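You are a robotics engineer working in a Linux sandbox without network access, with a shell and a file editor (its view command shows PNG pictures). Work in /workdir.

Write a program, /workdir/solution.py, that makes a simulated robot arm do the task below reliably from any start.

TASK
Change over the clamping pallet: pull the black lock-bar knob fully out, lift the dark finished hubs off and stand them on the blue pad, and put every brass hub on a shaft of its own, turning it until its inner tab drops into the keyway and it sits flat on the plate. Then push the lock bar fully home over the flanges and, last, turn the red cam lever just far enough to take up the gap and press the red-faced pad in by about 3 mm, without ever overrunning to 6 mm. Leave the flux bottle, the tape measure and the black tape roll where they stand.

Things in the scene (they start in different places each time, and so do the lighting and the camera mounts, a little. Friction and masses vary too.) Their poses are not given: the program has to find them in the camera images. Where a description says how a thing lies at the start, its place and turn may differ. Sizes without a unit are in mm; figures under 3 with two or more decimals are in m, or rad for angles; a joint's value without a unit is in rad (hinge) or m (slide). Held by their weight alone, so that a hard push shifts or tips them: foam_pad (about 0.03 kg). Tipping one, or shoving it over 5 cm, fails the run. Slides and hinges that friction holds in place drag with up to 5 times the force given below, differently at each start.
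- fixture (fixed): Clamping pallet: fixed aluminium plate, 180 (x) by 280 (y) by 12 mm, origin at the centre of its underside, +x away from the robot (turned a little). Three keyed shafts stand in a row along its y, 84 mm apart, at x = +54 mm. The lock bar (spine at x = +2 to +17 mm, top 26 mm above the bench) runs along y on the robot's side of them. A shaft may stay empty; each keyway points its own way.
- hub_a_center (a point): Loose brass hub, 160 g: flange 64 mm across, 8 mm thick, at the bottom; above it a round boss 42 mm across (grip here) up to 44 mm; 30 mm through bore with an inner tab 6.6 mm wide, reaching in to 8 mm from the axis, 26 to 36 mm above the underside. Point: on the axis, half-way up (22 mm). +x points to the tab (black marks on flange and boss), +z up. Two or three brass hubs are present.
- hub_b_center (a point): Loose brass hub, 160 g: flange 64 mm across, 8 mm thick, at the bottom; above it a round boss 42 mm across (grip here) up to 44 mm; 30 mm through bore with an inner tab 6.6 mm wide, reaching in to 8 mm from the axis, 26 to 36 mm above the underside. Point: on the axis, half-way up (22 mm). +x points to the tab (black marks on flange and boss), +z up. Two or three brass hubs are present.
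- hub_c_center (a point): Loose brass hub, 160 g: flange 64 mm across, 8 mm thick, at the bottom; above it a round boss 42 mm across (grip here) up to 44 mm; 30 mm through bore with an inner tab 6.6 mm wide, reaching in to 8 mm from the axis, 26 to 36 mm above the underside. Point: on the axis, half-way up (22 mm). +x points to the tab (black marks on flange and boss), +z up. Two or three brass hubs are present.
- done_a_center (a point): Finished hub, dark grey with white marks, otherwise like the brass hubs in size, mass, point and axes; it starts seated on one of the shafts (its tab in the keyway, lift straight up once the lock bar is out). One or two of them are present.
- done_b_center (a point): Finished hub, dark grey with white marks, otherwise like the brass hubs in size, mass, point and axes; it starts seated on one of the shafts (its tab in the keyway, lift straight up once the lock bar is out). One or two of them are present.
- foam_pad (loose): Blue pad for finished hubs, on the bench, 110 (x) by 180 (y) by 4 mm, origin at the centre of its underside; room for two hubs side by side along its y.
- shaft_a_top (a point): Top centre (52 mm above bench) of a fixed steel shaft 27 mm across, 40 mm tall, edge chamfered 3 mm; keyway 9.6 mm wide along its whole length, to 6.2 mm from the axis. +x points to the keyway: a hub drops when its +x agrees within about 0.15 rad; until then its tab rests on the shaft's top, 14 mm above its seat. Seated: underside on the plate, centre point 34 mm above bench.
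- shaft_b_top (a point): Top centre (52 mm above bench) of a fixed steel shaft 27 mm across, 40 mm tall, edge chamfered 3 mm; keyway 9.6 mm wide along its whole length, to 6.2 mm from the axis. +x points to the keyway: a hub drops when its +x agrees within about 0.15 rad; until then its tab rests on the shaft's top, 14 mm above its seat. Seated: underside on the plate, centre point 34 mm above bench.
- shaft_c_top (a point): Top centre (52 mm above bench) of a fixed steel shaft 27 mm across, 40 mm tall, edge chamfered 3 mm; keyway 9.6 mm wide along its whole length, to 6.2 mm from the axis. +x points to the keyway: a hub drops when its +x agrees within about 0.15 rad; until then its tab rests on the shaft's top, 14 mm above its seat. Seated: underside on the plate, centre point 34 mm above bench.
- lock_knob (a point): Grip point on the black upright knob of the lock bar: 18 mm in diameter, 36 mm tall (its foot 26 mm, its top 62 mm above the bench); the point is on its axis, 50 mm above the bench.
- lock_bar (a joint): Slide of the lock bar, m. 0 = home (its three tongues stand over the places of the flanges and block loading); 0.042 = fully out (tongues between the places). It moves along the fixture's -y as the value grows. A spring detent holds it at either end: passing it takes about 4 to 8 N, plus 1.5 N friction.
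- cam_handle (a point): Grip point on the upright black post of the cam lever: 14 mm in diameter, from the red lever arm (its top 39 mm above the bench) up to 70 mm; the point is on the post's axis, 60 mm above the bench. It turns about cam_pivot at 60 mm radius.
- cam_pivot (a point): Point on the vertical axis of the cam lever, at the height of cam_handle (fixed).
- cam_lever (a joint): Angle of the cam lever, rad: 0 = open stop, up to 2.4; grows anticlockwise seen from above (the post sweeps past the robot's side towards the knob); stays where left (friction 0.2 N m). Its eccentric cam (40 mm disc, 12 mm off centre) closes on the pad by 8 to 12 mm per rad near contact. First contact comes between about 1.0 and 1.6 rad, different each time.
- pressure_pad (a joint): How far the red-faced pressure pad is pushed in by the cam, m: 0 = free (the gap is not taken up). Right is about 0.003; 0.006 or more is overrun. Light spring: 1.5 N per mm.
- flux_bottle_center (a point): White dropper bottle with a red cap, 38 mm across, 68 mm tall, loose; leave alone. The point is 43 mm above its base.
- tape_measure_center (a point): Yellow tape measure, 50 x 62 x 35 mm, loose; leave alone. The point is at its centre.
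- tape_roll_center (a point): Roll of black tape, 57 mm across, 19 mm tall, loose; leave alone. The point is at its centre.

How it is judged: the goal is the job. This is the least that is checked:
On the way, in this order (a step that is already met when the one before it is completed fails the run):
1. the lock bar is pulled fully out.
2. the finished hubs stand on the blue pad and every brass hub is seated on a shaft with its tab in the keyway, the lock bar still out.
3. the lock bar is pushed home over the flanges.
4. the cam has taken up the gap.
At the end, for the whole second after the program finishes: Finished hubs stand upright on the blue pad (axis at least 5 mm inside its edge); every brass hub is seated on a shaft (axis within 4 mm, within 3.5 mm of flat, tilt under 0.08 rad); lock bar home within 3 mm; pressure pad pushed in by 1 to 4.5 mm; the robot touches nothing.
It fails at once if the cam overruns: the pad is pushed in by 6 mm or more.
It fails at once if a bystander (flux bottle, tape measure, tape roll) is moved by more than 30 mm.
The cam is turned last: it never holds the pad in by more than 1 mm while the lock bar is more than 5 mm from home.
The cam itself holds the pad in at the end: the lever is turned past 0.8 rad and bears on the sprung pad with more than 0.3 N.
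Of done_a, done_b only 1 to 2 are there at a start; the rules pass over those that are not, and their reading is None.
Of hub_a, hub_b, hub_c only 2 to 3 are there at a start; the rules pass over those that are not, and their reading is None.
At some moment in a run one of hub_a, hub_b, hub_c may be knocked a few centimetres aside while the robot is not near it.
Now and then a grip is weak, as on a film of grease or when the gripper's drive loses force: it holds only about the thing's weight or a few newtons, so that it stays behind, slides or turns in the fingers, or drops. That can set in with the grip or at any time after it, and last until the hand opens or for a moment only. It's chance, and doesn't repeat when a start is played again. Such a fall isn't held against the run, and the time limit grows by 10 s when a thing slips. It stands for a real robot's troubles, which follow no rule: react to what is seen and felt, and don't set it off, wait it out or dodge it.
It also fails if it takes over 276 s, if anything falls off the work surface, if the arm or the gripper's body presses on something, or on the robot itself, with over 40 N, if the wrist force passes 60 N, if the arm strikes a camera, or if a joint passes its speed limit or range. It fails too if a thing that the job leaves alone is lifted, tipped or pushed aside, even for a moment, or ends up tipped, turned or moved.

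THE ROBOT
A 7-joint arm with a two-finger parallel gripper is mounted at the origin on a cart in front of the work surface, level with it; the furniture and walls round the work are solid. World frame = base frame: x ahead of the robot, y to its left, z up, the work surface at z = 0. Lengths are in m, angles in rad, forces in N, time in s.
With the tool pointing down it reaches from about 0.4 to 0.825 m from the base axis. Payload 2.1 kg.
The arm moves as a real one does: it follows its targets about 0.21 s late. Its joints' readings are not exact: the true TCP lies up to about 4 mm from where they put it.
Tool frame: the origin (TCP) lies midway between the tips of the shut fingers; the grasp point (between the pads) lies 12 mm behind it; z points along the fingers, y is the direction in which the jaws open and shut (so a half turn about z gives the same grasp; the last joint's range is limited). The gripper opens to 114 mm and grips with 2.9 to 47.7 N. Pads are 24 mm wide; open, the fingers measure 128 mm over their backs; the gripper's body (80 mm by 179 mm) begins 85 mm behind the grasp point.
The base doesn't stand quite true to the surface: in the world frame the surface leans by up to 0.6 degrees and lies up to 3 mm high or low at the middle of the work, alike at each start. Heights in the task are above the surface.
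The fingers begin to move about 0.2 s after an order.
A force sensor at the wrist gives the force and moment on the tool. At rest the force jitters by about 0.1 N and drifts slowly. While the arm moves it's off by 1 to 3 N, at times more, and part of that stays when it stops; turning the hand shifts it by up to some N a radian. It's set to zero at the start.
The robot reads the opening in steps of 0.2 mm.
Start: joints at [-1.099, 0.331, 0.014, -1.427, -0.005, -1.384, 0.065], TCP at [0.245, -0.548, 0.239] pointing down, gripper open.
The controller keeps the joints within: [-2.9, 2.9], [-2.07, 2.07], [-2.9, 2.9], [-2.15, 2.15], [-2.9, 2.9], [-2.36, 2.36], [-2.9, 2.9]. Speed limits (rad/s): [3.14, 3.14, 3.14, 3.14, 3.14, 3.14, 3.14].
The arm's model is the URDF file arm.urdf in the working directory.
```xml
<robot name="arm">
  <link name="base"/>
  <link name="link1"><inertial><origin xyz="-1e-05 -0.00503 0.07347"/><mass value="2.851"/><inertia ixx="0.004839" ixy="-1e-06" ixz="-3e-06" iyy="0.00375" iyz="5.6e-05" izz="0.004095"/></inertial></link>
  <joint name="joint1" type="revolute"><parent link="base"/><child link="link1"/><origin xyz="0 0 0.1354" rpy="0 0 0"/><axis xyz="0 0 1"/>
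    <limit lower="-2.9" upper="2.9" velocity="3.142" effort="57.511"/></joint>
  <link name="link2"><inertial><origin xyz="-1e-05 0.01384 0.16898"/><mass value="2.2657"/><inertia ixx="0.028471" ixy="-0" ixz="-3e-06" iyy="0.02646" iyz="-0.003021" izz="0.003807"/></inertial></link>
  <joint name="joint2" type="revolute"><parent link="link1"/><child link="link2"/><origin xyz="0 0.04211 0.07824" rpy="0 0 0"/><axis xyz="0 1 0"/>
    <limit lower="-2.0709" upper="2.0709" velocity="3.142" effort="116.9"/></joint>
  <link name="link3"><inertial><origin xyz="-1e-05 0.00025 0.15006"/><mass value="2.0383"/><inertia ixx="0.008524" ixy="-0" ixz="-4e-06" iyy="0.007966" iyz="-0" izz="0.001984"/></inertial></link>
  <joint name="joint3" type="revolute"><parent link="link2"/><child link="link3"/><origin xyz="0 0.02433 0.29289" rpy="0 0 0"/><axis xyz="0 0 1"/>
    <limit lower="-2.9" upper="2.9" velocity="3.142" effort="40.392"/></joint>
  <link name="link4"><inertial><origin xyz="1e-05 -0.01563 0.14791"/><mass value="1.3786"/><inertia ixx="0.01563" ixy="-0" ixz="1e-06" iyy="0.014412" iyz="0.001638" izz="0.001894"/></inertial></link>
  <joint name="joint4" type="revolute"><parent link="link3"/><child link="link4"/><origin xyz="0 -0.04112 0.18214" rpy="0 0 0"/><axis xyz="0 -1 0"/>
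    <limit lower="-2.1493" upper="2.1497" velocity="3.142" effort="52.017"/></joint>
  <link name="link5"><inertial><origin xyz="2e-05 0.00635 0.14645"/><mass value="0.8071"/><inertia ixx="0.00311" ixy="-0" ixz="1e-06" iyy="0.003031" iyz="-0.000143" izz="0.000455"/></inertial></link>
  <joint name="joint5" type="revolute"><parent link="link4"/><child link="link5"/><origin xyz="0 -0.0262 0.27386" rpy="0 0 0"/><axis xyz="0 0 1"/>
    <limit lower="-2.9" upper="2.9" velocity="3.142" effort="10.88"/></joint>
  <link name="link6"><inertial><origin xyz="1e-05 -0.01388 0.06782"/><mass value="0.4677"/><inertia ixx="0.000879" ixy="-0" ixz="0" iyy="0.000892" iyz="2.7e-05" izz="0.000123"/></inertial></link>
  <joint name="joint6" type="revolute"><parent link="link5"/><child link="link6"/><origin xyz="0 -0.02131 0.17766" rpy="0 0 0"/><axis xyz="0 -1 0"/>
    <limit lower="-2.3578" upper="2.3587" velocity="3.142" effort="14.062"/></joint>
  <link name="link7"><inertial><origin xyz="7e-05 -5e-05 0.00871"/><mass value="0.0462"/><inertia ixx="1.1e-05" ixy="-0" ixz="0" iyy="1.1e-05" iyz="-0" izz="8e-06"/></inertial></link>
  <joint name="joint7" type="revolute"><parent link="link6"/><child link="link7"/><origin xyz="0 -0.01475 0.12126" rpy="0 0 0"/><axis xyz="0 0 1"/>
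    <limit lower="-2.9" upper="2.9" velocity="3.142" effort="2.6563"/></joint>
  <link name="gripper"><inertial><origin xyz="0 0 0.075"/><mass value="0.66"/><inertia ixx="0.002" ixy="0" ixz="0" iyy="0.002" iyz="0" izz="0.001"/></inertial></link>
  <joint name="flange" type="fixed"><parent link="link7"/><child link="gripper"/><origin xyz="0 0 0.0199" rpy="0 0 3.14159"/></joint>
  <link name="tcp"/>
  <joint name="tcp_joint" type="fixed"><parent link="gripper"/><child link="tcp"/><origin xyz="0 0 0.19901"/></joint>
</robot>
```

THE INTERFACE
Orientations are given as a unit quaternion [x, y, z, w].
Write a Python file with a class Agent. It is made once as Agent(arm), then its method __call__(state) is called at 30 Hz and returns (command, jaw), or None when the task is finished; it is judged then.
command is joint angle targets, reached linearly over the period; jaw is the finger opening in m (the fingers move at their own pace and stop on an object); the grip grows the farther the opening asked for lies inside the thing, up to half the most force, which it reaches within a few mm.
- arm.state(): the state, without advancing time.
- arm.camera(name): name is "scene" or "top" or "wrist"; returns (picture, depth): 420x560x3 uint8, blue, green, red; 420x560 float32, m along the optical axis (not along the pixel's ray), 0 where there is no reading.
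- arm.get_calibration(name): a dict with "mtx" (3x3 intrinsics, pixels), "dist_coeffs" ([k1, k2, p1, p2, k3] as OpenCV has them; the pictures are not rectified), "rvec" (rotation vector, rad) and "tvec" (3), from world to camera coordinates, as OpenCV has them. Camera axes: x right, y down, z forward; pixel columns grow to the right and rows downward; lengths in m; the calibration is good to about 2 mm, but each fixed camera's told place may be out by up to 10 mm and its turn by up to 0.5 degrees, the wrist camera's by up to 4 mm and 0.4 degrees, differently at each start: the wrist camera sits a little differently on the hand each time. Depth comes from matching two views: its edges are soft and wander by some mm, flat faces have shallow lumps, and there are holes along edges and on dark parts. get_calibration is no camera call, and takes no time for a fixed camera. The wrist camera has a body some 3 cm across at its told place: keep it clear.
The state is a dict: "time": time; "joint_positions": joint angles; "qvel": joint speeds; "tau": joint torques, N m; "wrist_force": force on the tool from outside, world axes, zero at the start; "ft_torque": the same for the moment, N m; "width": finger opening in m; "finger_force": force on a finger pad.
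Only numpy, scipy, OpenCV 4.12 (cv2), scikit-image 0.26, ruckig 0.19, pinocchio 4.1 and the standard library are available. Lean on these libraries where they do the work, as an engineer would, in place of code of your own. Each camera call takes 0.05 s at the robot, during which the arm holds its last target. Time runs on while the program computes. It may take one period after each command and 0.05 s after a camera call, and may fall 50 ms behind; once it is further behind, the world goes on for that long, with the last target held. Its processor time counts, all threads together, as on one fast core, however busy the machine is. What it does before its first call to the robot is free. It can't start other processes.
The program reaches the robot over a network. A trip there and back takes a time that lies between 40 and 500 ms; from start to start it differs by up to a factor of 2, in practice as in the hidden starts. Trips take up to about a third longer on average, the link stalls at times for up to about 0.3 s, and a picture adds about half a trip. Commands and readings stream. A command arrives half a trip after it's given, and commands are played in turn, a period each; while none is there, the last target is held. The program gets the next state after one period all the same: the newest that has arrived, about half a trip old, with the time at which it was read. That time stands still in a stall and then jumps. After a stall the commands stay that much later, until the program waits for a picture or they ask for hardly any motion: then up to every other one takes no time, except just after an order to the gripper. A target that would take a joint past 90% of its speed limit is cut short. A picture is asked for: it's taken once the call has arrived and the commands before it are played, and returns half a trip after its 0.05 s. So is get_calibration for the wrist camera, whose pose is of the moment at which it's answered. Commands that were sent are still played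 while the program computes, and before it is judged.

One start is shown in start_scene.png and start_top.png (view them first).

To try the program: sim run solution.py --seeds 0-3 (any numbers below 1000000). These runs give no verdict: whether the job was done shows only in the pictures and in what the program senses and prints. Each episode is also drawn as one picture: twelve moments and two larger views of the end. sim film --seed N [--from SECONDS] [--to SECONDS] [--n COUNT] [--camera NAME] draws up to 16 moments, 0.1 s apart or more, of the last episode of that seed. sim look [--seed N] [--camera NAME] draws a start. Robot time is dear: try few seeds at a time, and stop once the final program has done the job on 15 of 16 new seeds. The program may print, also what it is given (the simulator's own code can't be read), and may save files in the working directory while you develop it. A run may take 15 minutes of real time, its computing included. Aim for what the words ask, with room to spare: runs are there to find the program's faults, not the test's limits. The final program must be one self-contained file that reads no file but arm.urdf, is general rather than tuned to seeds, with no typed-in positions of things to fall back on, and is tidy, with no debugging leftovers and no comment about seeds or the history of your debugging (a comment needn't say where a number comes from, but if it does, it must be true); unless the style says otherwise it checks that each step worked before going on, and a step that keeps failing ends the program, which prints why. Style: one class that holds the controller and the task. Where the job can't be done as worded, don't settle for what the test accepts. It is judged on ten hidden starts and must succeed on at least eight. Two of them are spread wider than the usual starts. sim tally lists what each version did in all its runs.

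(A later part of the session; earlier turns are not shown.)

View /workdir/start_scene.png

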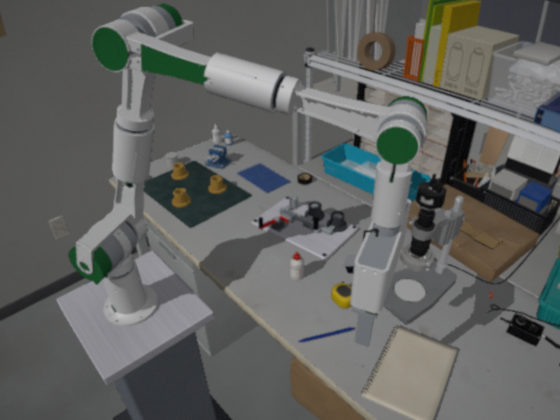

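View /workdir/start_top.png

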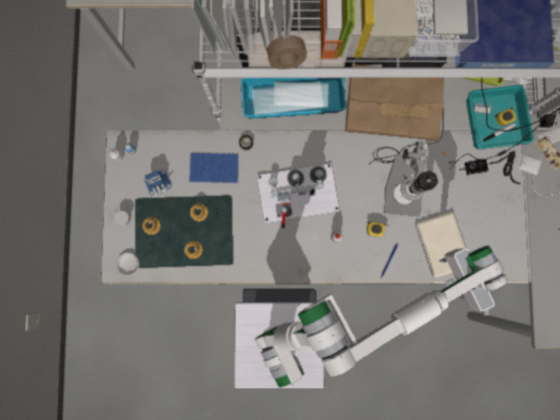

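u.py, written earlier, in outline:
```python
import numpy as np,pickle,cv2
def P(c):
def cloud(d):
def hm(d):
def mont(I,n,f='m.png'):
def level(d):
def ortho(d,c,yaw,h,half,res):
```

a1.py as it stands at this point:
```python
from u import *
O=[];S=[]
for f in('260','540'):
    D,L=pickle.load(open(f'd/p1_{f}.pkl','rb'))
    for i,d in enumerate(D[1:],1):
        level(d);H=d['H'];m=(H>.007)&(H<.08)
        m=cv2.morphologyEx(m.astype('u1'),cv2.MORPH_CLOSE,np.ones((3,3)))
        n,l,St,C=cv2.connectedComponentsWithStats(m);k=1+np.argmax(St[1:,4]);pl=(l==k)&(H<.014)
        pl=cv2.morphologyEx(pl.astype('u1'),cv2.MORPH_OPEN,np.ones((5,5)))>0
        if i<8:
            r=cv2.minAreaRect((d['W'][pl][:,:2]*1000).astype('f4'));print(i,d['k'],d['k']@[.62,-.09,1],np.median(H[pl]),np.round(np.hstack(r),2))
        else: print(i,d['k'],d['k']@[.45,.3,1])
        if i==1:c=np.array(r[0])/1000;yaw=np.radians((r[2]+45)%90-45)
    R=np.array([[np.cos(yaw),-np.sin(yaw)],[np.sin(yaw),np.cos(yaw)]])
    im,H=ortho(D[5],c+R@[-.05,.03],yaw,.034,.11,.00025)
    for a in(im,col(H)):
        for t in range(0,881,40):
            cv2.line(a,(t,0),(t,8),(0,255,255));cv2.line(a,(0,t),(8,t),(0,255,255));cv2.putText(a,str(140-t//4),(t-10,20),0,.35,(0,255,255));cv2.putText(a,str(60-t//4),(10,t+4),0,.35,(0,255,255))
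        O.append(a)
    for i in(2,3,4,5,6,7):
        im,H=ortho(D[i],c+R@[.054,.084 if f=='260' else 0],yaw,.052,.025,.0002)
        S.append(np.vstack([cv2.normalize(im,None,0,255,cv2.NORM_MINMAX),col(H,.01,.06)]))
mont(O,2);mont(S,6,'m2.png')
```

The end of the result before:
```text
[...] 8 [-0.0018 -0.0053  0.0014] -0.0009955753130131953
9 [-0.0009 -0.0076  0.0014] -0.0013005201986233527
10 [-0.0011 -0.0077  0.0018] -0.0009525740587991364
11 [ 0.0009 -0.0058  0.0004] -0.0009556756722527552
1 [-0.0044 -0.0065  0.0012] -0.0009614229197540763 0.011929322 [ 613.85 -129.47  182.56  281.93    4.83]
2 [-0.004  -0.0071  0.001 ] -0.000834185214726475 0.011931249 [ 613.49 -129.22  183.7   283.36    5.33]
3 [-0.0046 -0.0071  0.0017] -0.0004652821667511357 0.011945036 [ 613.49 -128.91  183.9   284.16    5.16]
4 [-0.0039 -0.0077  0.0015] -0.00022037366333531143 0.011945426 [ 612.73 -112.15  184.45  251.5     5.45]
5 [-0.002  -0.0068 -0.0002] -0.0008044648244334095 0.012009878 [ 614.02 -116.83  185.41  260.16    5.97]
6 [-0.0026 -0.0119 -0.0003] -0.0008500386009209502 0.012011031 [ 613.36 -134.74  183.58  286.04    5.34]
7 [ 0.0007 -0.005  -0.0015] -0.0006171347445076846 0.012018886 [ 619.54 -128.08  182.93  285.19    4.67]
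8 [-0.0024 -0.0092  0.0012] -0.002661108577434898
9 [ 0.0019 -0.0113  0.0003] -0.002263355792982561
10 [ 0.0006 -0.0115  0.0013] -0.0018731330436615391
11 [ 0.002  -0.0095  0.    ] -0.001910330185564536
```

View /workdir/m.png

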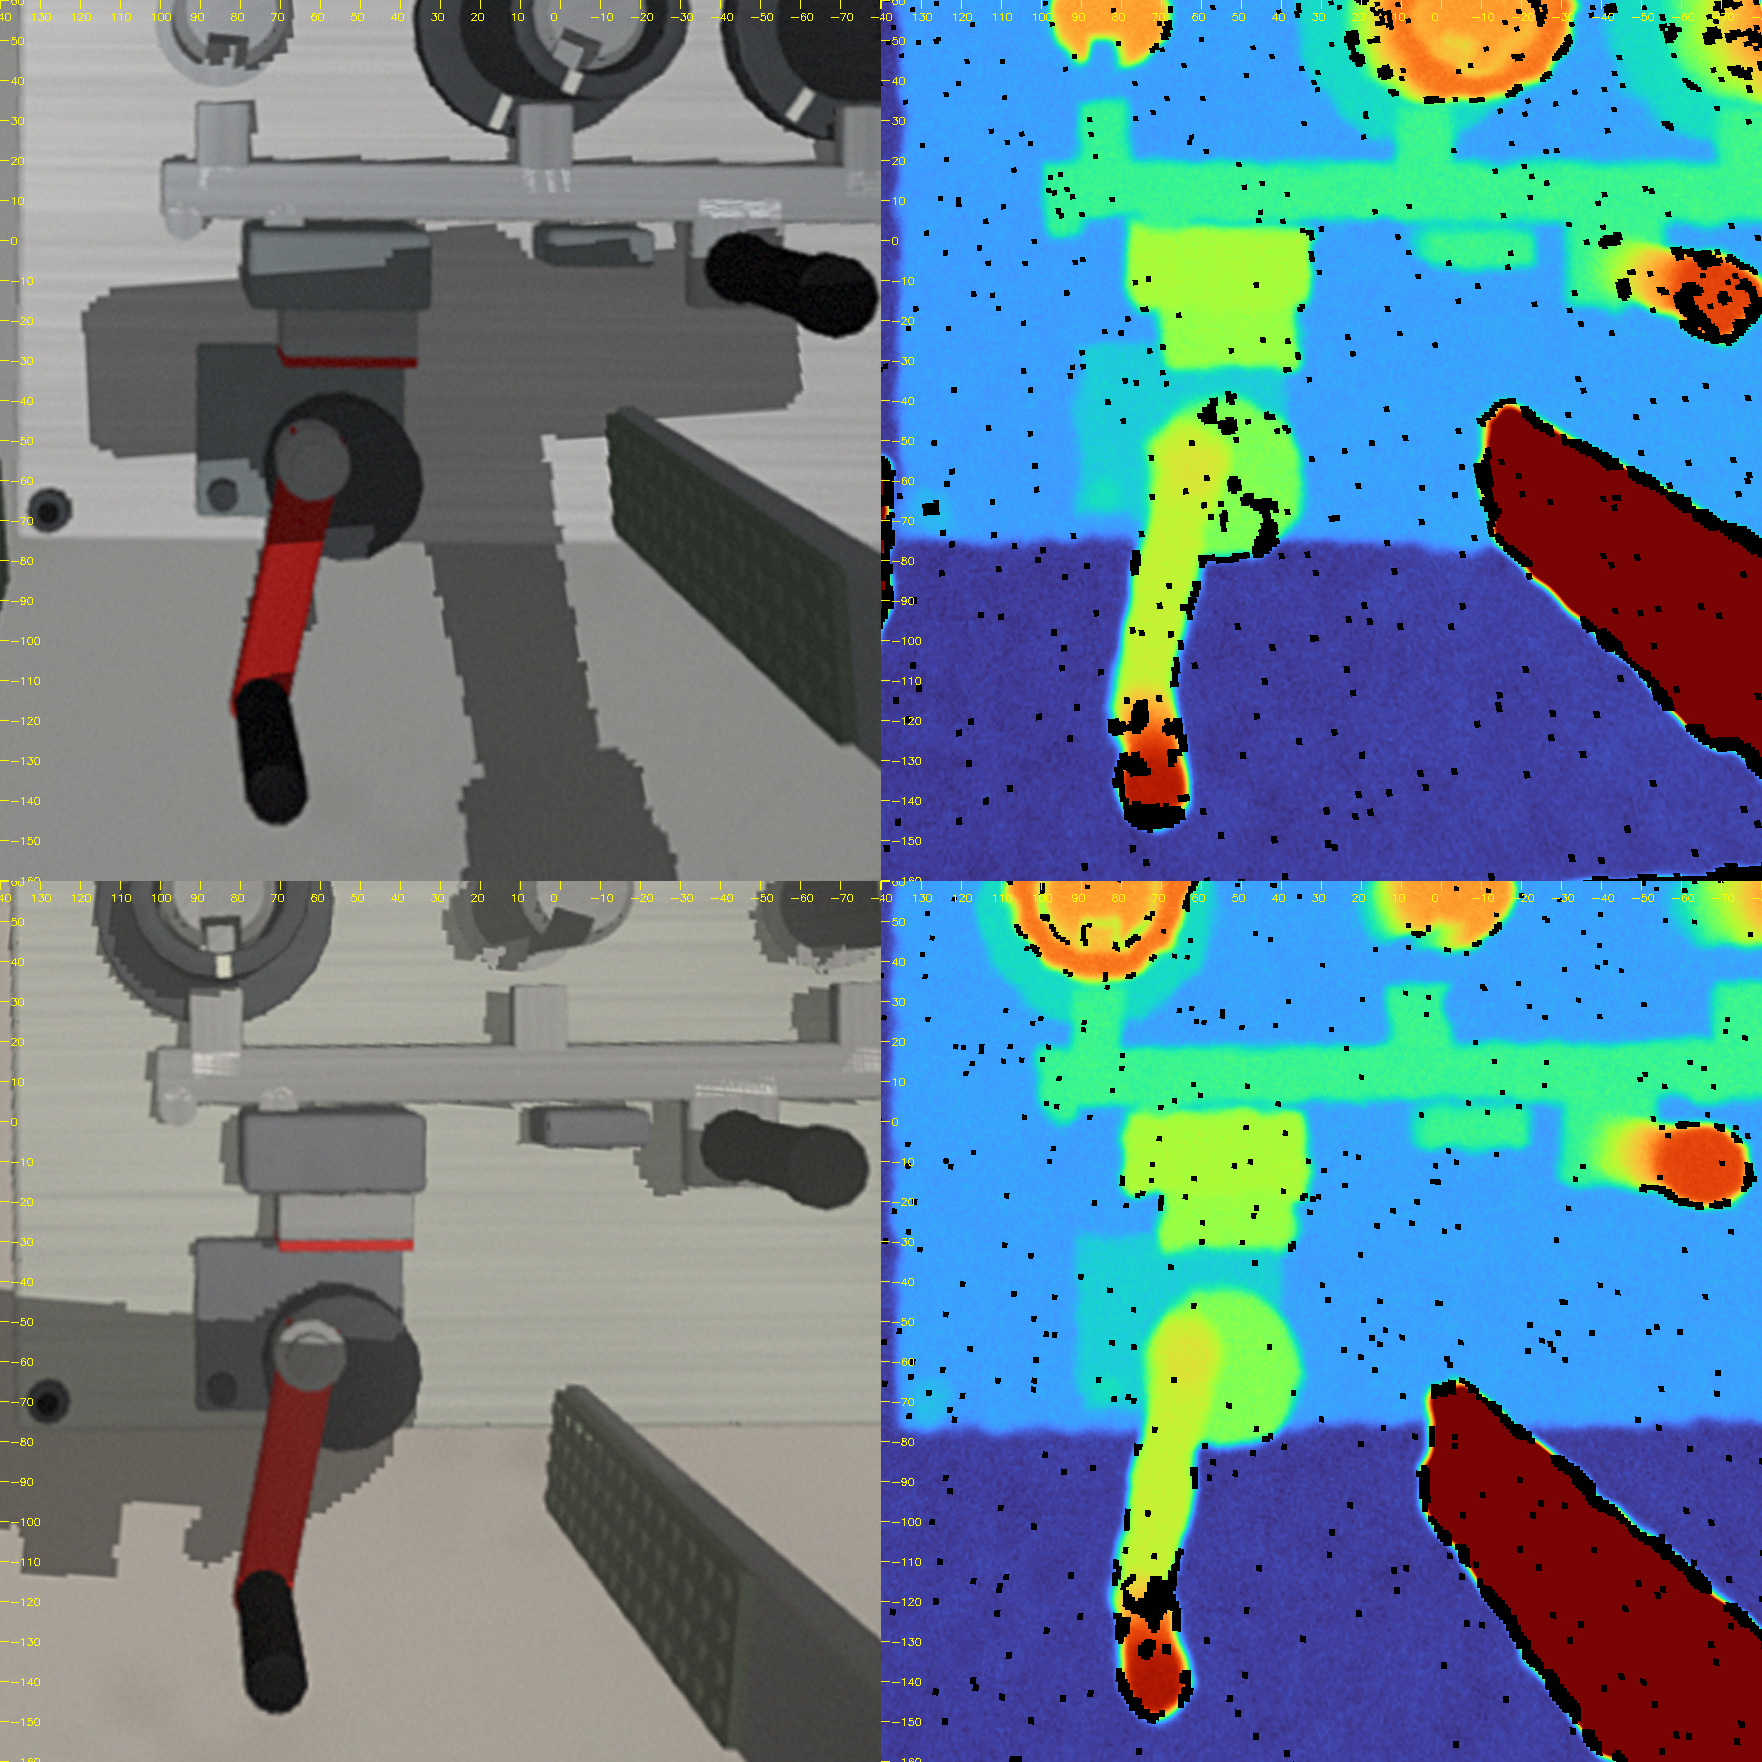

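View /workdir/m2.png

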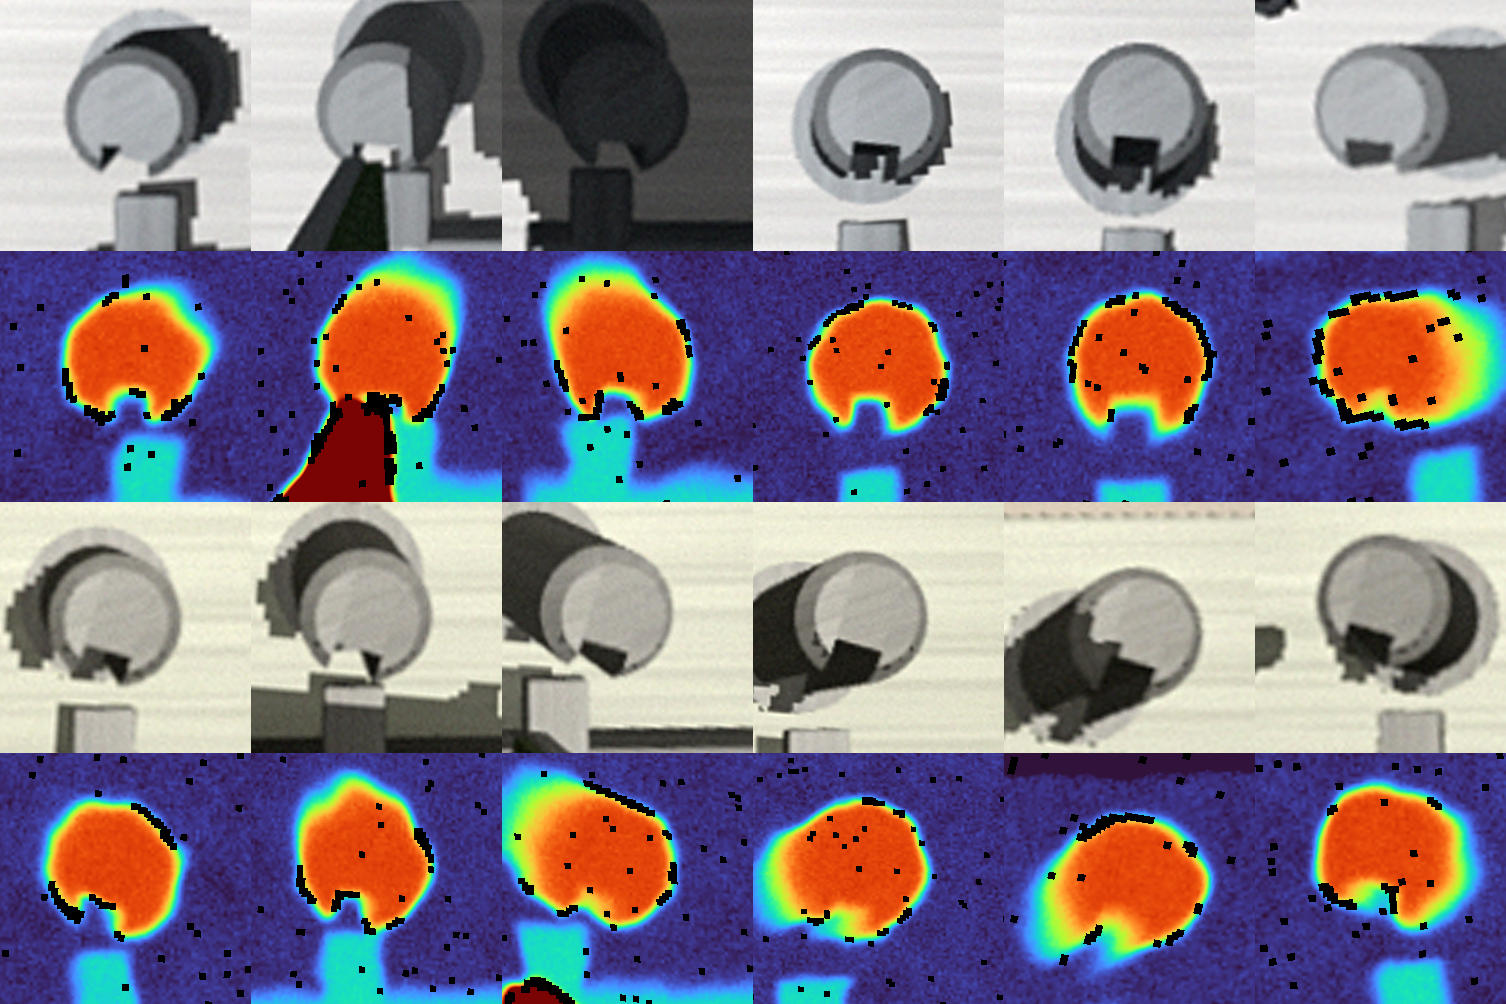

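```bash
cd /workdir; cat > a2.py <<'E'
from u import *
O=[];S=[]
for f in('260','540'):
    D,L=pickle.load(open(f'd/p1_{f}.pkl','rb'))
    print(D[1]['c']['mtx'].ravel(),D[1]['c']['dist_coeffs'])
    for i in (1,):
        d=D[i];M=np.linalg.inv(P(d['c']))@d['T'];s=6
        im=cv2.resize((255*(d['im']/255.)**.6).astype('u1'),None,fx=s,fy=s,interpolation=cv2.INTER_CUBIC)
        for sg in(1,-1):
            y=sg*d['st']['width']/2
            p=np.array([[.012,y,-.04],[.012,y,0],[-.012,y,0],[-.012,y,-.04]])
            uv=cv2.projectPoints(p,cv2.Rodrigues(M[:3,:3])[0],M[:3,3],d['c']['mtx'],d['c']['dist_coeffs'])[0]
            cv2.polylines(im,[np.round((uv+.5)*s-.5).astype('i4')],True,(0,0,255))
        O+=[im[235*s:375*s,120*s:260*s],im[235*s:375*s,400*s:540*s]]
    d=D[2];level(d);c,yaw={'260':([.5972,-.1033],-4.3),'540':([.6135,-.1292],5.3)}[f]
    im,H=ortho(d,c,np.radians(yaw),.012,.15,.0003)
    for t in range(0,1001,100):
        cv2.putText(im,str(150-t*3//10),(t-10,20),0,.35,(0,255,255));cv2.putText(im,str(150-t*3//10),(0,t+4),0,.35,(0,255,255))
    S.append(im[150:850])
    d=D[5];level(d);im,H=ortho(d,np.array(c),np.radians(yaw),.034,.15,.001)
    for n,(x,y) in dict(housing=(-8,56),pad=(-24,53),cap=(-57,62),arm=(-90,68),disc=(-58,43),base=(-40,82),screw=(-68,128),bar=(12,30)).items():print(n,np.nanmedian(H[150-x-2:150-x+3,150-y-2:150-y+3]),end='; ')
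mont(O,2);mont(S,1,'m2.png')
import pinocchio as pin
m=pin.buildModelFromUrdf('arm.urdf');dd=m.createData();fr=m.getFrameId('tcp')
print()
for st,p,q,j in L[265:365:2]:
    pin.framesForwardKinematics(m,dd,st['joint_positions']);print('%.2f'%st['time'],p,np.round(1000*(dd.oMf[fr].translation-p[:3]),2),st['wrist_force'].round(1))
print([(round(s['time'],2),round(s['width']*1000,1),j,round(s['finger_force'],1)) for s,p,q,j in L[-54::3]])
E
python3 a2.py
```

View /workdir/m.png

View /workdir/m2.png

```text
[362.0606   0.     278.0471   0.     362.0606 211.9455   0.       0.       1.    ] [-0.0504  0.      0.      0.      0.    ]
housing 0.03566154; pad 0.033928454; cap 0.04163705; arm 0.038686212; disc 0.031310108; base 0.017579954; screw 0.0146109825; bar 0.026245914; [362.0606   0.     278.0471   0.     362.0606 211.9455   0.       0.       1.    ] [-0.0504  0.      0.      0.      0.    ]
housing 0.03594325; pad 0.03382686; cap 0.041602083; arm 0.039050605; disc 0.03198629; base 0.017947523; screw 0.015143284; bar 0.02593875; 
9.92 [ 0.6473 -0.034   0.085   0.    ] [ 0.12  0.01 -0.05] [ 0.5  2.3 -0. ]
9.99 [ 0.6473 -0.034   0.085   0.    ] [ 0.07 -0.24 -0.05] [ 0.5  2.3 -0.3]
10.05 [ 0.6473 -0.034   0.085   0.    ] [ 0.04 -0.63 -0.04] [1.1 2.5 0.4]
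10.12 [ 0.6473 -0.034   0.085   0.    ] [-0.02 -1.38 -0.04] [1.1 2.4 0.4]
10.50 [ 0.6467 -0.0342  0.085   0.    ] [ 0.66 -0.24 -0.04] [1.3 2.5 0.2]
10.57 [ 0.6428 -0.035   0.0853  0.    ] [ 4.58  0.83 -0.26] [ 1.1  2.6 -0.1]
10.63 [ 0.6343 -0.0369  0.0857  0.    ] [13.04  2.83 -0.72] [ 1.2  2.6 -0.1]
10.69 [ 0.6217 -0.0397  0.0864  0.    ] [25.57  5.69 -1.45] [1.2 2.3 0. ]
10.76 [ 0.6064 -0.0431  0.0873  0.    ] [40.    9.06 -2.33] [ 1.2  2.6 -0.3]
10.82 [ 0.5905 -0.0466  0.0882  0.    ] [53.06 12.63 -3.17] [1.1 3.4 0.3]
10.89 [ 0.5762 -0.0498  0.089   0.    ] [61.53 15.36 -3.67] [ 1.5  2.9 -0.3]
10.96 [ 0.5656 -0.0522  0.0895  0.    ] [63.36 16.52 -3.61] [1.2 2.9 1.7]
11.03 [ 0.5594 -0.0535  0.0899  0.    ] [57.16 15.73 -2.97] [0.5 2.  1. ]
11.10 [ 0.5574 -0.054   0.09    0.    ] [46.43 13.1  -2.09] [0.5 2.3 0.4]
11.16 [ 0.5573 -0.054   0.09    0.    ] [35.22 10.09 -1.22] [ 1.1  2.2 -0.6]
11.23 [ 0.5573 -0.054   0.09    0.    ] [20.85  6.04 -0.23] [0.9 3.4 0.6]
11.30 [ 0.5573 -0.054   0.09    0.    ] [11.07  3.16  0.28] [0.  2.7 0.3]
11.37 [ 0.5573 -0.054   0.09    0.    ] [6.15 2.38 0.54] [1.3 2.9 0.6]
11.42 [ 0.5573 -0.054   0.09    0.    ] [3.81 1.62 0.56] [ 1.2  2.6 -0.4]
11.49 [ 0.5573 -0.054   0.09    0.    ] [1.72 0.82 0.39] [ 1.1  2.2 -0.2]
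11.56 [ 0.5573 -0.054   0.09    0.    ] [0.77 0.39 0.22] [1.  2.4 0.1]
11.63 [ 0.5573 -0.054   0.09    0.    ] [0.23 0.04 0.07] [ 0.9  2.4 -0. ]
11.69 [ 0.5573 -0.054   0.09    0.    ] [ 0.02 -0.15 -0.01] [ 0.9  2.3 -0.3]
11.77 [ 0.5573 -0.054   0.09    0.    ] [-0.07 -0.32 -0.05] [ 1.1  2.4 -0.1]
11.82 [ 0.5573 -0.054   0.09    0.    ] [-0.   -0.41 -0.06] [ 1.   2.4 -0.2]
11.90 [ 0.5574 -0.054   0.09    0.0002] [ 0.24 -0.48 -0.06] [1.  2.5 0.1]
12.27 [ 0.5575 -0.0542  0.0901  0.0046] [ 0.87  0.05 -0.1 ] [ 1.   2.5 -0.2]
12.33 [ 0.5582 -0.0548  0.0904  0.0196] [-0.02  0.72 -0.41] [1.2 2.  0.2]
12.38 [ 0.5595 -0.0561  0.0911  0.0497] [-1.48  2.03 -1.05] [1.  2.2 0. ]
12.47 [ 0.5615 -0.0582  0.0921  0.0973] [-3.74  4.09 -2.08] [0.9 2.4 0.5]
12.53 [ 0.5643 -0.061   0.0935  0.1631] [-6.82  6.84 -3.5 ] [0.8 2.4 0.5]
12.59 [ 0.5679 -0.0646  0.0953  0.2463] [-10.77  10.04  -5.27] [1.3 3.2 0.3]
12.66 [ 0.5721 -0.0688  0.0974  0.3449] [-15.57  13.52  -7.09] [0.7 2.7 0.5]
12.73 [ 0.5769 -0.0735  0.0998  0.456 ] [-20.25  16.79  -7.84] [0.5 2.1 1. ]
12.80 [ 0.582  -0.0787  0.1023  0.5758] [-23.71  20.13  -9.09] [1.  2.6 0. ]
12.87 [ 0.5873 -0.084   0.105   0.7   ] [-26.09  23.14 -10.18] [ 1.4  2.9 -0.5]
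12.93 [ 0.5927 -0.0893  0.1077  0.8242] [-27.82  25.65 -11.05] [1.9 3.6 1. ]
13.00 [ 0.5978 -0.0945  0.1102  0.944 ] [-28.75  27.38 -11.55] [0.3 2.4 1.2]
13.06 [ 0.6026 -0.0992  0.1126  1.0551] [-29.5   28.09 -11.94] [-0.1  3.9 -0.1]
13.12 [ 0.6068 -0.1035  0.1147  1.1537] [-28.82  27.54 -11.63] [0.7 5.1 1. ]
13.19 [ 0.6104 -0.107   0.1165  1.2369] [-27.14  26.13 -10.9 ] [-0.4  4.5  0.8]
13.27 [ 0.6132 -0.1098  0.1179  1.3027] [-23.61  23.13  -9.5 ] [1.1 5.2 0.1]
13.32 [ 0.6152 -0.1119  0.1189  1.3503] [-20.43  20.46  -8.39] [ 0.3  5.1 -0.6]
13.40 [ 0.6165 -0.1132  0.1196  1.3804] [-16.37  15.64  -6.44] [-0.7  3.5 -0.3]
13.47 [ 0.6172 -0.1138  0.1199  1.3954] [-13.09  11.91  -4.8 ] [-1.2  3.   0.4]
13.53 [ 0.6173 -0.114   0.12    1.3998] [-9.85  8.89 -3.21] [-1.3  4.3 -0.4]
13.59 [ 0.6173 -0.114   0.12    1.4   ] [-7.52  6.37 -2.01] [-1.6  3.2 -0.5]
13.66 [ 0.6173 -0.114   0.12    1.4   ] [-5.43  4.35 -0.98] [-0.3  4.   0.3]
13.72 [ 0.6173 -0.114   0.12    1.4   ] [-3.98  2.84 -0.23] [-1.3  4.1 -0.6]
13.80 [ 0.6173 -0.114   0.12    1.4   ] [-2.98  1.84  0.28] [-0.9  3.6 -0.4]
[(24.82, 113.5, 0.114, 0.0), (25.22, 113.5, 0, 0.0), (25.32, 113.5, 0, 0.0), (25.42, 113.5, 0, 0.0), (25.52, 112.1, 0, 0.0), (25.61, 102.1, 0, 0.0), (25.72, 87.8, 0, 0.0), (25.82, 73.4, 0, 0.0), (25.93, 59.9, 0, 0.0), (26.02, 47.3, 0, 0.0), (26.12, 32.9, 0, 0.0), (26.21, 21.4, 0, 0.0), (26.32, 7.0, 0, 0.0), (26.42, 0.9, 0, 0.0), (26.52, 0.5, 0, 0.0), (26.61, 0.5, 0, 0.0), (26.72, 0.5, 0, 0.0), (26.8, 0.5, 0, 0.0)]
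```

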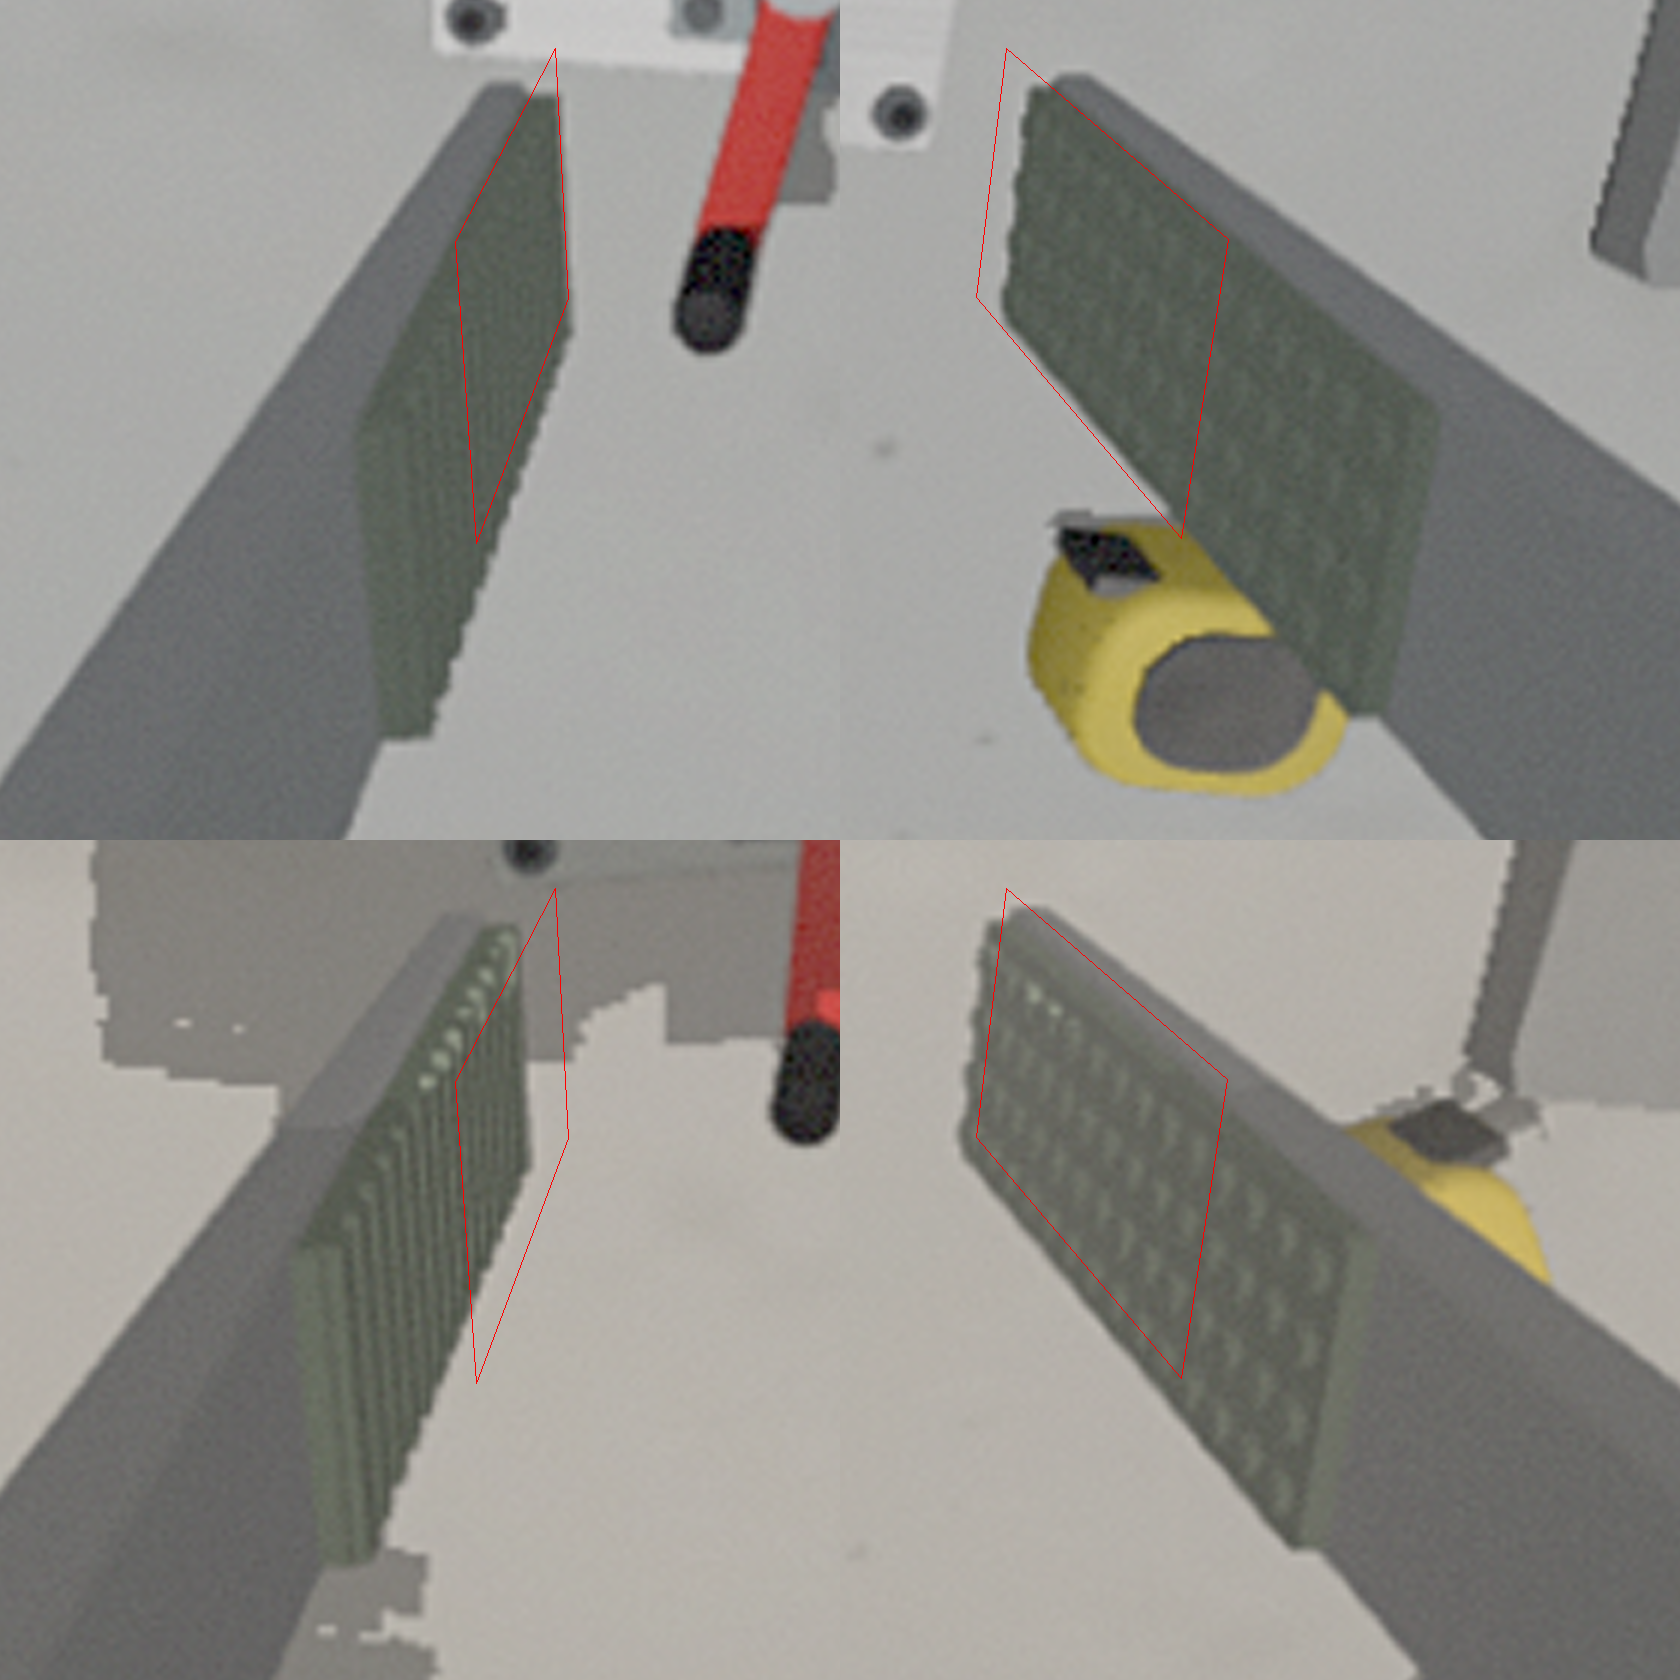

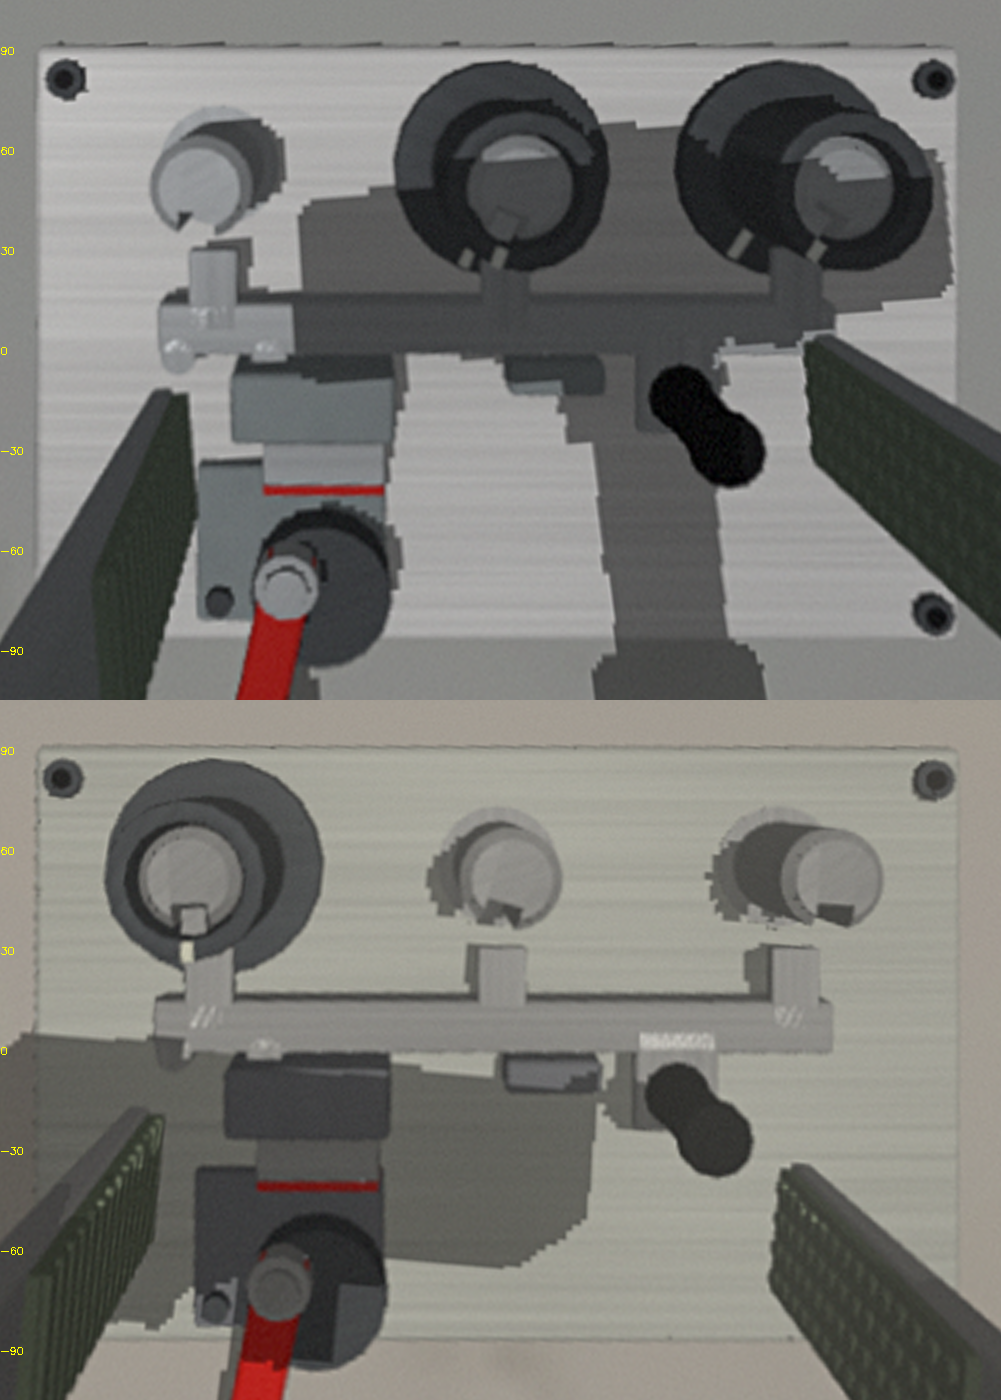

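```bash
cd /workdir; cat > a3.py <<'E'
from u import *
import itertools,time
from scipy.optimize import least_squares
from scipy.spatial.transform import Rotation as Ro
def edges(im):
    L=cv2.GaussianBlur(np.log(im.astype('f4')+20),(0,0),.6)
    gx=cv2.Scharr(L,-1,1,0,scale=1/32);gy=cv2.Scharr(L,-1,0,1,scale=1/32)
    xx,yy,xy=(gx*gx).mean(2),(gy*gy).mean(2),(gx*gy).mean(2)
    return np.dstack([yy-xx,-2*xy])/((xx+yy+1e-4)**.75)[...,None]
def line(a,b,n):
    a,b=np.array(a,float),np.array(b,float);p=a+(b-a)*((np.arange(n)+.5)/n)[:,None];return np.stack([p,p+(b-a)*1e-2],1)
def circ(x,y,z,r,n=24):
    t=np.arange(n)[:,None]*2*np.pi/n+[0,.01];return np.stack([x+r*np.cos(t),y+r*np.sin(t),z+0*t],-1)
def proj(d,X):
    n=X[...,:2]/X[...,2:];K=d['c']['mtx'];return n*(1+d['c']['dist_coeffs'][0]*(n*n).sum(-1,keepdims=True))*K[0,0]+K[:2,2]
def score(d,X):
    uv=proj(d,X);t=uv[:,:,1]-uv[:,:,0];a=2*np.arctan2(t[...,1],t[...,0]);e=cv2.remap(d['E'],uv[:,:,0].astype('f4'),None,cv2.INTER_CUBIC)
    return (e[...,0]*np.cos(a)+e[...,1]*np.sin(a)).mean(1)
def search(f,x,span,step):
    x,span,step=[np.array(v,float) for v in(x,span,step)]
    for _ in range(5):
        G=x+np.array(list(itertools.product(*[np.arange(-round(a/b),round(a/b)+1)*b for a,b in zip(span,step)])));s=f(G);x=G[s.argmax()];span=step;step=step/2
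    return x,s.max()
if __name__=='__main__':
  obs=[]
  for si,(f,c,yaw) in enumerate((('260',[.5985,-.1023],-4.3),('540',[.6150,-.1285],5.3))):
    D,L=pickle.load(open(f'd/p1_{f}.pkl','rb'));yaw=np.radians(yaw);R=np.array([[np.cos(yaw),-np.sin(yaw)],[np.sin(yaw),np.cos(yaw)]])
    for i,d in enumerate(D[1:11],1):
        d['E']=edges(d['im']);level(d);Mi=np.linalg.inv(P(d['c']));M=Mi@d['T'];w=d['st']['width']/2
        O=np.vstack([o for y in(w,-w) for o in(line([-.01,y,0],[.01,y,0],16),line([-.012,y,-.003],[-.012,y,-.05],16))])
        x,s=search(lambda G:score(d,(O+G[:,None,None])@M[:3,:3].T+M[:3,3]),[0,0,0],[.007,.007,.008],[.0007,.0007,.002]);print(f,i,(x*1000).round(2),round(s,3))
        if i>7:continue
        for j,(a,b,h,r) in enumerate([(.08,.13,.015,.0055),(.08,-.13,.015,.0055),(-.08,.13,.015,.0055),(-.08,-.13,.015,.0055)]+[(.054,y,.052,.0105) for y in(.084,0,-.084)]):
            p=c+R@[a,b];z=h+d['k']@[*p,1];O=circ(*p,z,r)
            if j<4:O=np.vstack([O,circ(*p,z,.003)])
            x,s=search(lambda G:score(d,(O+np.c_[G,G[:,0]*0][:,None,None])@Mi[:3,:3].T+Mi[:3,3]),[0,0],[.008]*2,[.0007]*2)
            X=Mi[:3]@[*(p+x),z,1];uv=proj(d,X)
            if s>(.22 if j<4 else .12) and 10<uv[0]<550 and 10<uv[1]<380 and abs(np.nanmedian(d['H'][int(uv[1])-2:int(uv[1])+3,int(uv[0])-2:int(uv[0])+3])-h)<.004:obs.append((si,i,j,uv,X[2],d))
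  def res(v,pr=False):
    out=[]
    for si,i,j,uv,z,d in obs:
        fs,sx,sy,ds=v[:4];w=v[4+12*si:16+12*si]
        X=np.array([(sx,sy,.015),(sx,-sy,.015),(-sx,sy,.015),(-sx,-sy,.015),(.054,.084,.052),(.054,0,.052),(.054,-.084,.052)][j])
        X=Ro.from_rotvec(w[:3]).apply(X)+w[3:6];X=(np.linalg.inv(d['T'])@[*X,1])[:3];X=Ro.from_rotvec(w[6:9]).apply(X)+w[9:]
        X=(np.linalg.inv(P(d['c']))@d['T']@[*X,1])[:3]
        out+=[*((proj(d,X*[fs,fs,1])-uv)*z/.362),(X[2]*ds-z)*1000]
        if pr:print(si,i,j,np.round(out[-3:],2))
    return np.array(out)
  r=least_squares(res,np.r_[1,.08,.13,1,0,0,-.07,.6,-.1,0,np.zeros(6),0,0,.09,.61,-.13,0,np.zeros(6)]);res(r.x,1);print(r.x[:4],r.x[4:].reshape(2,12)*1000,sep='\n')
E
python3 a3.py
```

```text
260 1 [-0.48  1.05 -3.62] 0.53
260 2 [-0.39  1.05 -3.5 ] 0.587
260 3 [-0.44  1.4  -7.5 ] 0.48
260 4 [-0.44  1.09 -3.5 ] 0.515
260 5 [-0.48  1.09 -3.38] 0.561
260 6 [-0.52  1.18 -2.88] 0.513
260 7 [-0.39  0.96 -3.75] 0.509
260 8 [-0.22  0.79 -4.12] 0.274
260 9 [-0.44  1.36 -3.88] 0.344
260 10 [-0.35  1.53 -7.88] 0.221
540 1 [ 0.04 -2.67 -2.88] 0.513
540 2 [ 0.04 -2.62 -2.75] 0.49
540 3 [ 0.   -2.62 -3.12] 0.442
540 4 [-0.04 -2.62 -2.88] 0.478
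540 5 [ 0.   -2.62 -2.88] 0.475
540 6 [ 0.04 -2.71 -3.  ] 0.543
540 7 [ 0.04 -2.67 -3.12] 0.402
540 8 [ 0.44 -2.89 -3.25] 0.352
540 9 [ 0.22 -2.49 -1.88] 0.342
540 10 [ 0.61 -2.76 -3.75] 0.229
0 1 0 [-0.17 -0.27  0.91]
0 1 1 [-0.12 -0.75  0.26]
0 1 2 [ 0.12 -0.23  0.44]
0 1 3 [ 0.39 -0.61 -0.25]
0 1 4 [-0.27 -0.63  0.57]
0 1 5 [-2.65 -0.19  0.51]
0 1 6 [-2.18  1.41  0.74]
0 2 0 [-0.36 -0.82  0.05]
0 2 1 [ 0.29 -0.93 -0.4 ]
0 2 3 [ 0.68 -0.59 -1.01]
0 2 4 [-0.16 -0.82 -0.2 ]
0 2 5 [ 2.98 -3.78 -1.11]
0 2 6 [1.28 2.33 0.35]
0 3 0 [-0.41 -0.67 -0.  ]
0 3 1 [-0.08 -0.82 -0.4 ]
0 3 4 [2.55 0.58 0.09]
0 3 5 [-1.44  2.73  0.55]
0 3 6 [-0.54  2.05  0.25]
0 4 0 [ 0.47 -0.07  0.21]
0 4 2 [ 0.44  0.03 -0.39]
0 4 5 [0.27 2.97 0.79]
0 5 0 [ 0.11 -0.08  0.78]
0 5 2 [ 0.07  0.5  -0.02]
0 5 4 [ 0.09 -0.56  0.23]
0 5 5 [-1.34  0.12 -0.01]
0 6 0 [ 0.33 -0.89 -0.4 ]
0 6 2 [ 0.06 -0.56  0.17]
0 6 3 [ 0.59 -0.65  0.07]
0 6 4 [ 0.25 -0.86 -0.42]
0 6 5 [-0.47  3.54  0.71]
0 6 6 [-0.22 -1.12 -0.65]
0 7 2 [ 0.02  0.33 -1.4 ]
0 7 3 [-0.55 -0.66 -0.03]
0 7 4 [-1.09 -1.22 -0.67]
0 7 5 [1.87 2.59 0.86]
0 7 6 [-0.81 -1.39  0.26]
1 1 0 [-0.12 -0.47  0.4 ]
1 1 1 [-0.6   0.29  0.14]
1 1 2 [-0.62 -0.71 -0.06]
1 1 3 [-0.54  0.03 -0.35]
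1 1 4 [1.21 2.15 0.84]
1 1 5 [ 0.13 -1.61 -0.25]
1 1 6 [-1.48 -2.44 -0.61]
1 2 0 [-0.01 -0.9  -0.06]
1 2 1 [-0.29  0.32 -0.05]
1 2 4 [1.94 1.36 0.31]
1 2 5 [ 0.02 -0.86 -0.36]
1 2 6 [ 0.18 -0.42 -0.35]
1 3 0 [ 0.02 -0.71  0.08]
1 3 1 [-0.42  0.43  0.07]
1 3 2 [-0.65 -0.86 -0.39]
1 3 4 [1.   2.58 0.76]
1 3 5 [ 0.17 -0.85 -0.26]
1 3 6 [ 0.14 -0.16 -0.18]
1 4 0 [ 1.18 -0.57  0.13]
1 4 2 [ 0.11 -0.64 -0.42]
1 4 4 [-1.64  1.75  0.56]
1 4 5 [-0.2  -0.85 -0.18]
1 5 0 [ 0.46 -0.88  0.18]
1 5 2 [-0.46 -0.67 -0.57]
1 5 4 [0.77 2.05 0.64]
1 5 5 [ 0.16 -0.47 -0.07]
1 6 0 [ 0.51 -0.43 -0.45]
1 6 1 [-1.08 -0.31 -0.41]
1 6 2 [ 0.12 -0.94 -0.16]
1 6 4 [-2.08  1.46  0.02]
1 6 5 [-2.17 -0.95 -0.61]
1 6 6 [3.43 2.77 0.49]
1 7 0 [-0.31 -0.47 -0.22]
1 7 2 [-0.34  0.67 -0.92]
1 7 3 [-0.09  0.53  0.24]
1 7 4 [1.89 2.06 0.47]
1 7 5 [-0.38 -0.66  0.08]
1 7 6 [ 0.04 -0.53  0.43]
[0.9959 0.0798 0.1298 1.0026]
[[  -5.5144    0.7651  -72.564   601.3701 -103.058   -10.9589    1.0383   -7.5272    2.2774   -0.4476    0.1375  -12.4156]
 [  -5.695     2.0539   84.1053  616.5316 -131.3308  158.3585   -2.7225   -6.0764   -2.7616   -1.3977   -3.2396  157.984 ]]
```

```bash
cd /workdir; sed -i 's/if s>(.22 if j<4 else .12)/if j<4 and s>.22/; s/return np.array(out)/return np.r_[out,v[15]*1e3,v[27]*1e3,(v[1]-.08)*1e5,(v[2]-.13)*1e5]/' a3.py; python3 a3.py | tail -n +21
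```

```text
0 1 0 [-0.48 -0.23  0.35]
0 1 1 [-0.19 -0.14  0.18]
0 1 2 [-0.42  0.05  0.43]
0 1 3 [-0.23  0.05  0.22]
0 2 0 [-0.22 -0.44 -0.2 ]
0 2 1 [ 0.44 -0.04 -0.17]
0 2 3 [ 0.26  0.06 -0.23]
0 3 0 [-0.05 -0.24 -0.11]
0 3 1 [ 0.14  0.05 -0.05]
0 4 0 [0.77 0.07 0.22]
0 4 2 [ 0.42 -0.01  0.18]
0 5 0 [0.11 0.15 0.55]
0 5 2 [-0.2   0.86  0.3 ]
0 6 0 [ 0.33 -0.07 -0.3 ]
0 6 2 [-0.24 -0.08 -0.02]
0 6 3 [-0.09 -0.16  0.31]
0 7 2 [-0.25  0.26 -0.57]
0 7 3 [-0.07 -0.17 -0.  ]
1 1 0 [-0.29  0.01  0.12]
1 1 1 [-0.5  -0.1  -0.27]
1 1 2 [-0.17 -0.07  0.12]
1 1 3 [-0.1  -0.14 -0.3 ]
1 2 0 [-0.05 -0.31 -0.12]
1 2 1 [-0.15  0.06 -0.25]
1 3 0 [ 0.05 -0.13  0.09]
1 3 1 [-0.27  0.18 -0.06]
1 3 2 [ 0.03 -0.42  0.08]
1 4 0 [ 1.11 -0.04  0.19]
1 4 2 [ 0.57 -0.28  0.1 ]
1 5 0 [0.38 0.42 0.32]
1 5 2 [0.03 0.6  0.02]
1 6 0 [ 0.31 -0.06 -0.5 ]
1 6 1 [-0.54 -0.11 -0.28]
1 6 2 [-0.1   0.02  0.1 ]
1 7 0 [-0.05 -0.14 -0.14]
1 7 2 [ 0.07  0.34 -0.58]
1 7 3 [-0.37  0.21  0.19]
[0.9958 0.08   0.13   1.0014]
[[  -6.8602   -0.0036  -77.9078  601.0261 -103.2508    1.1215    3.5165   -4.9466   -1.0193   -1.3731    0.2752    0.0036]
 [  -5.9971    0.4319   87.0787  616.6371 -131.6438   -0.0098   -1.9576   -5.0698   -2.9686   -0.9566   -3.5566    0.0041]]
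```

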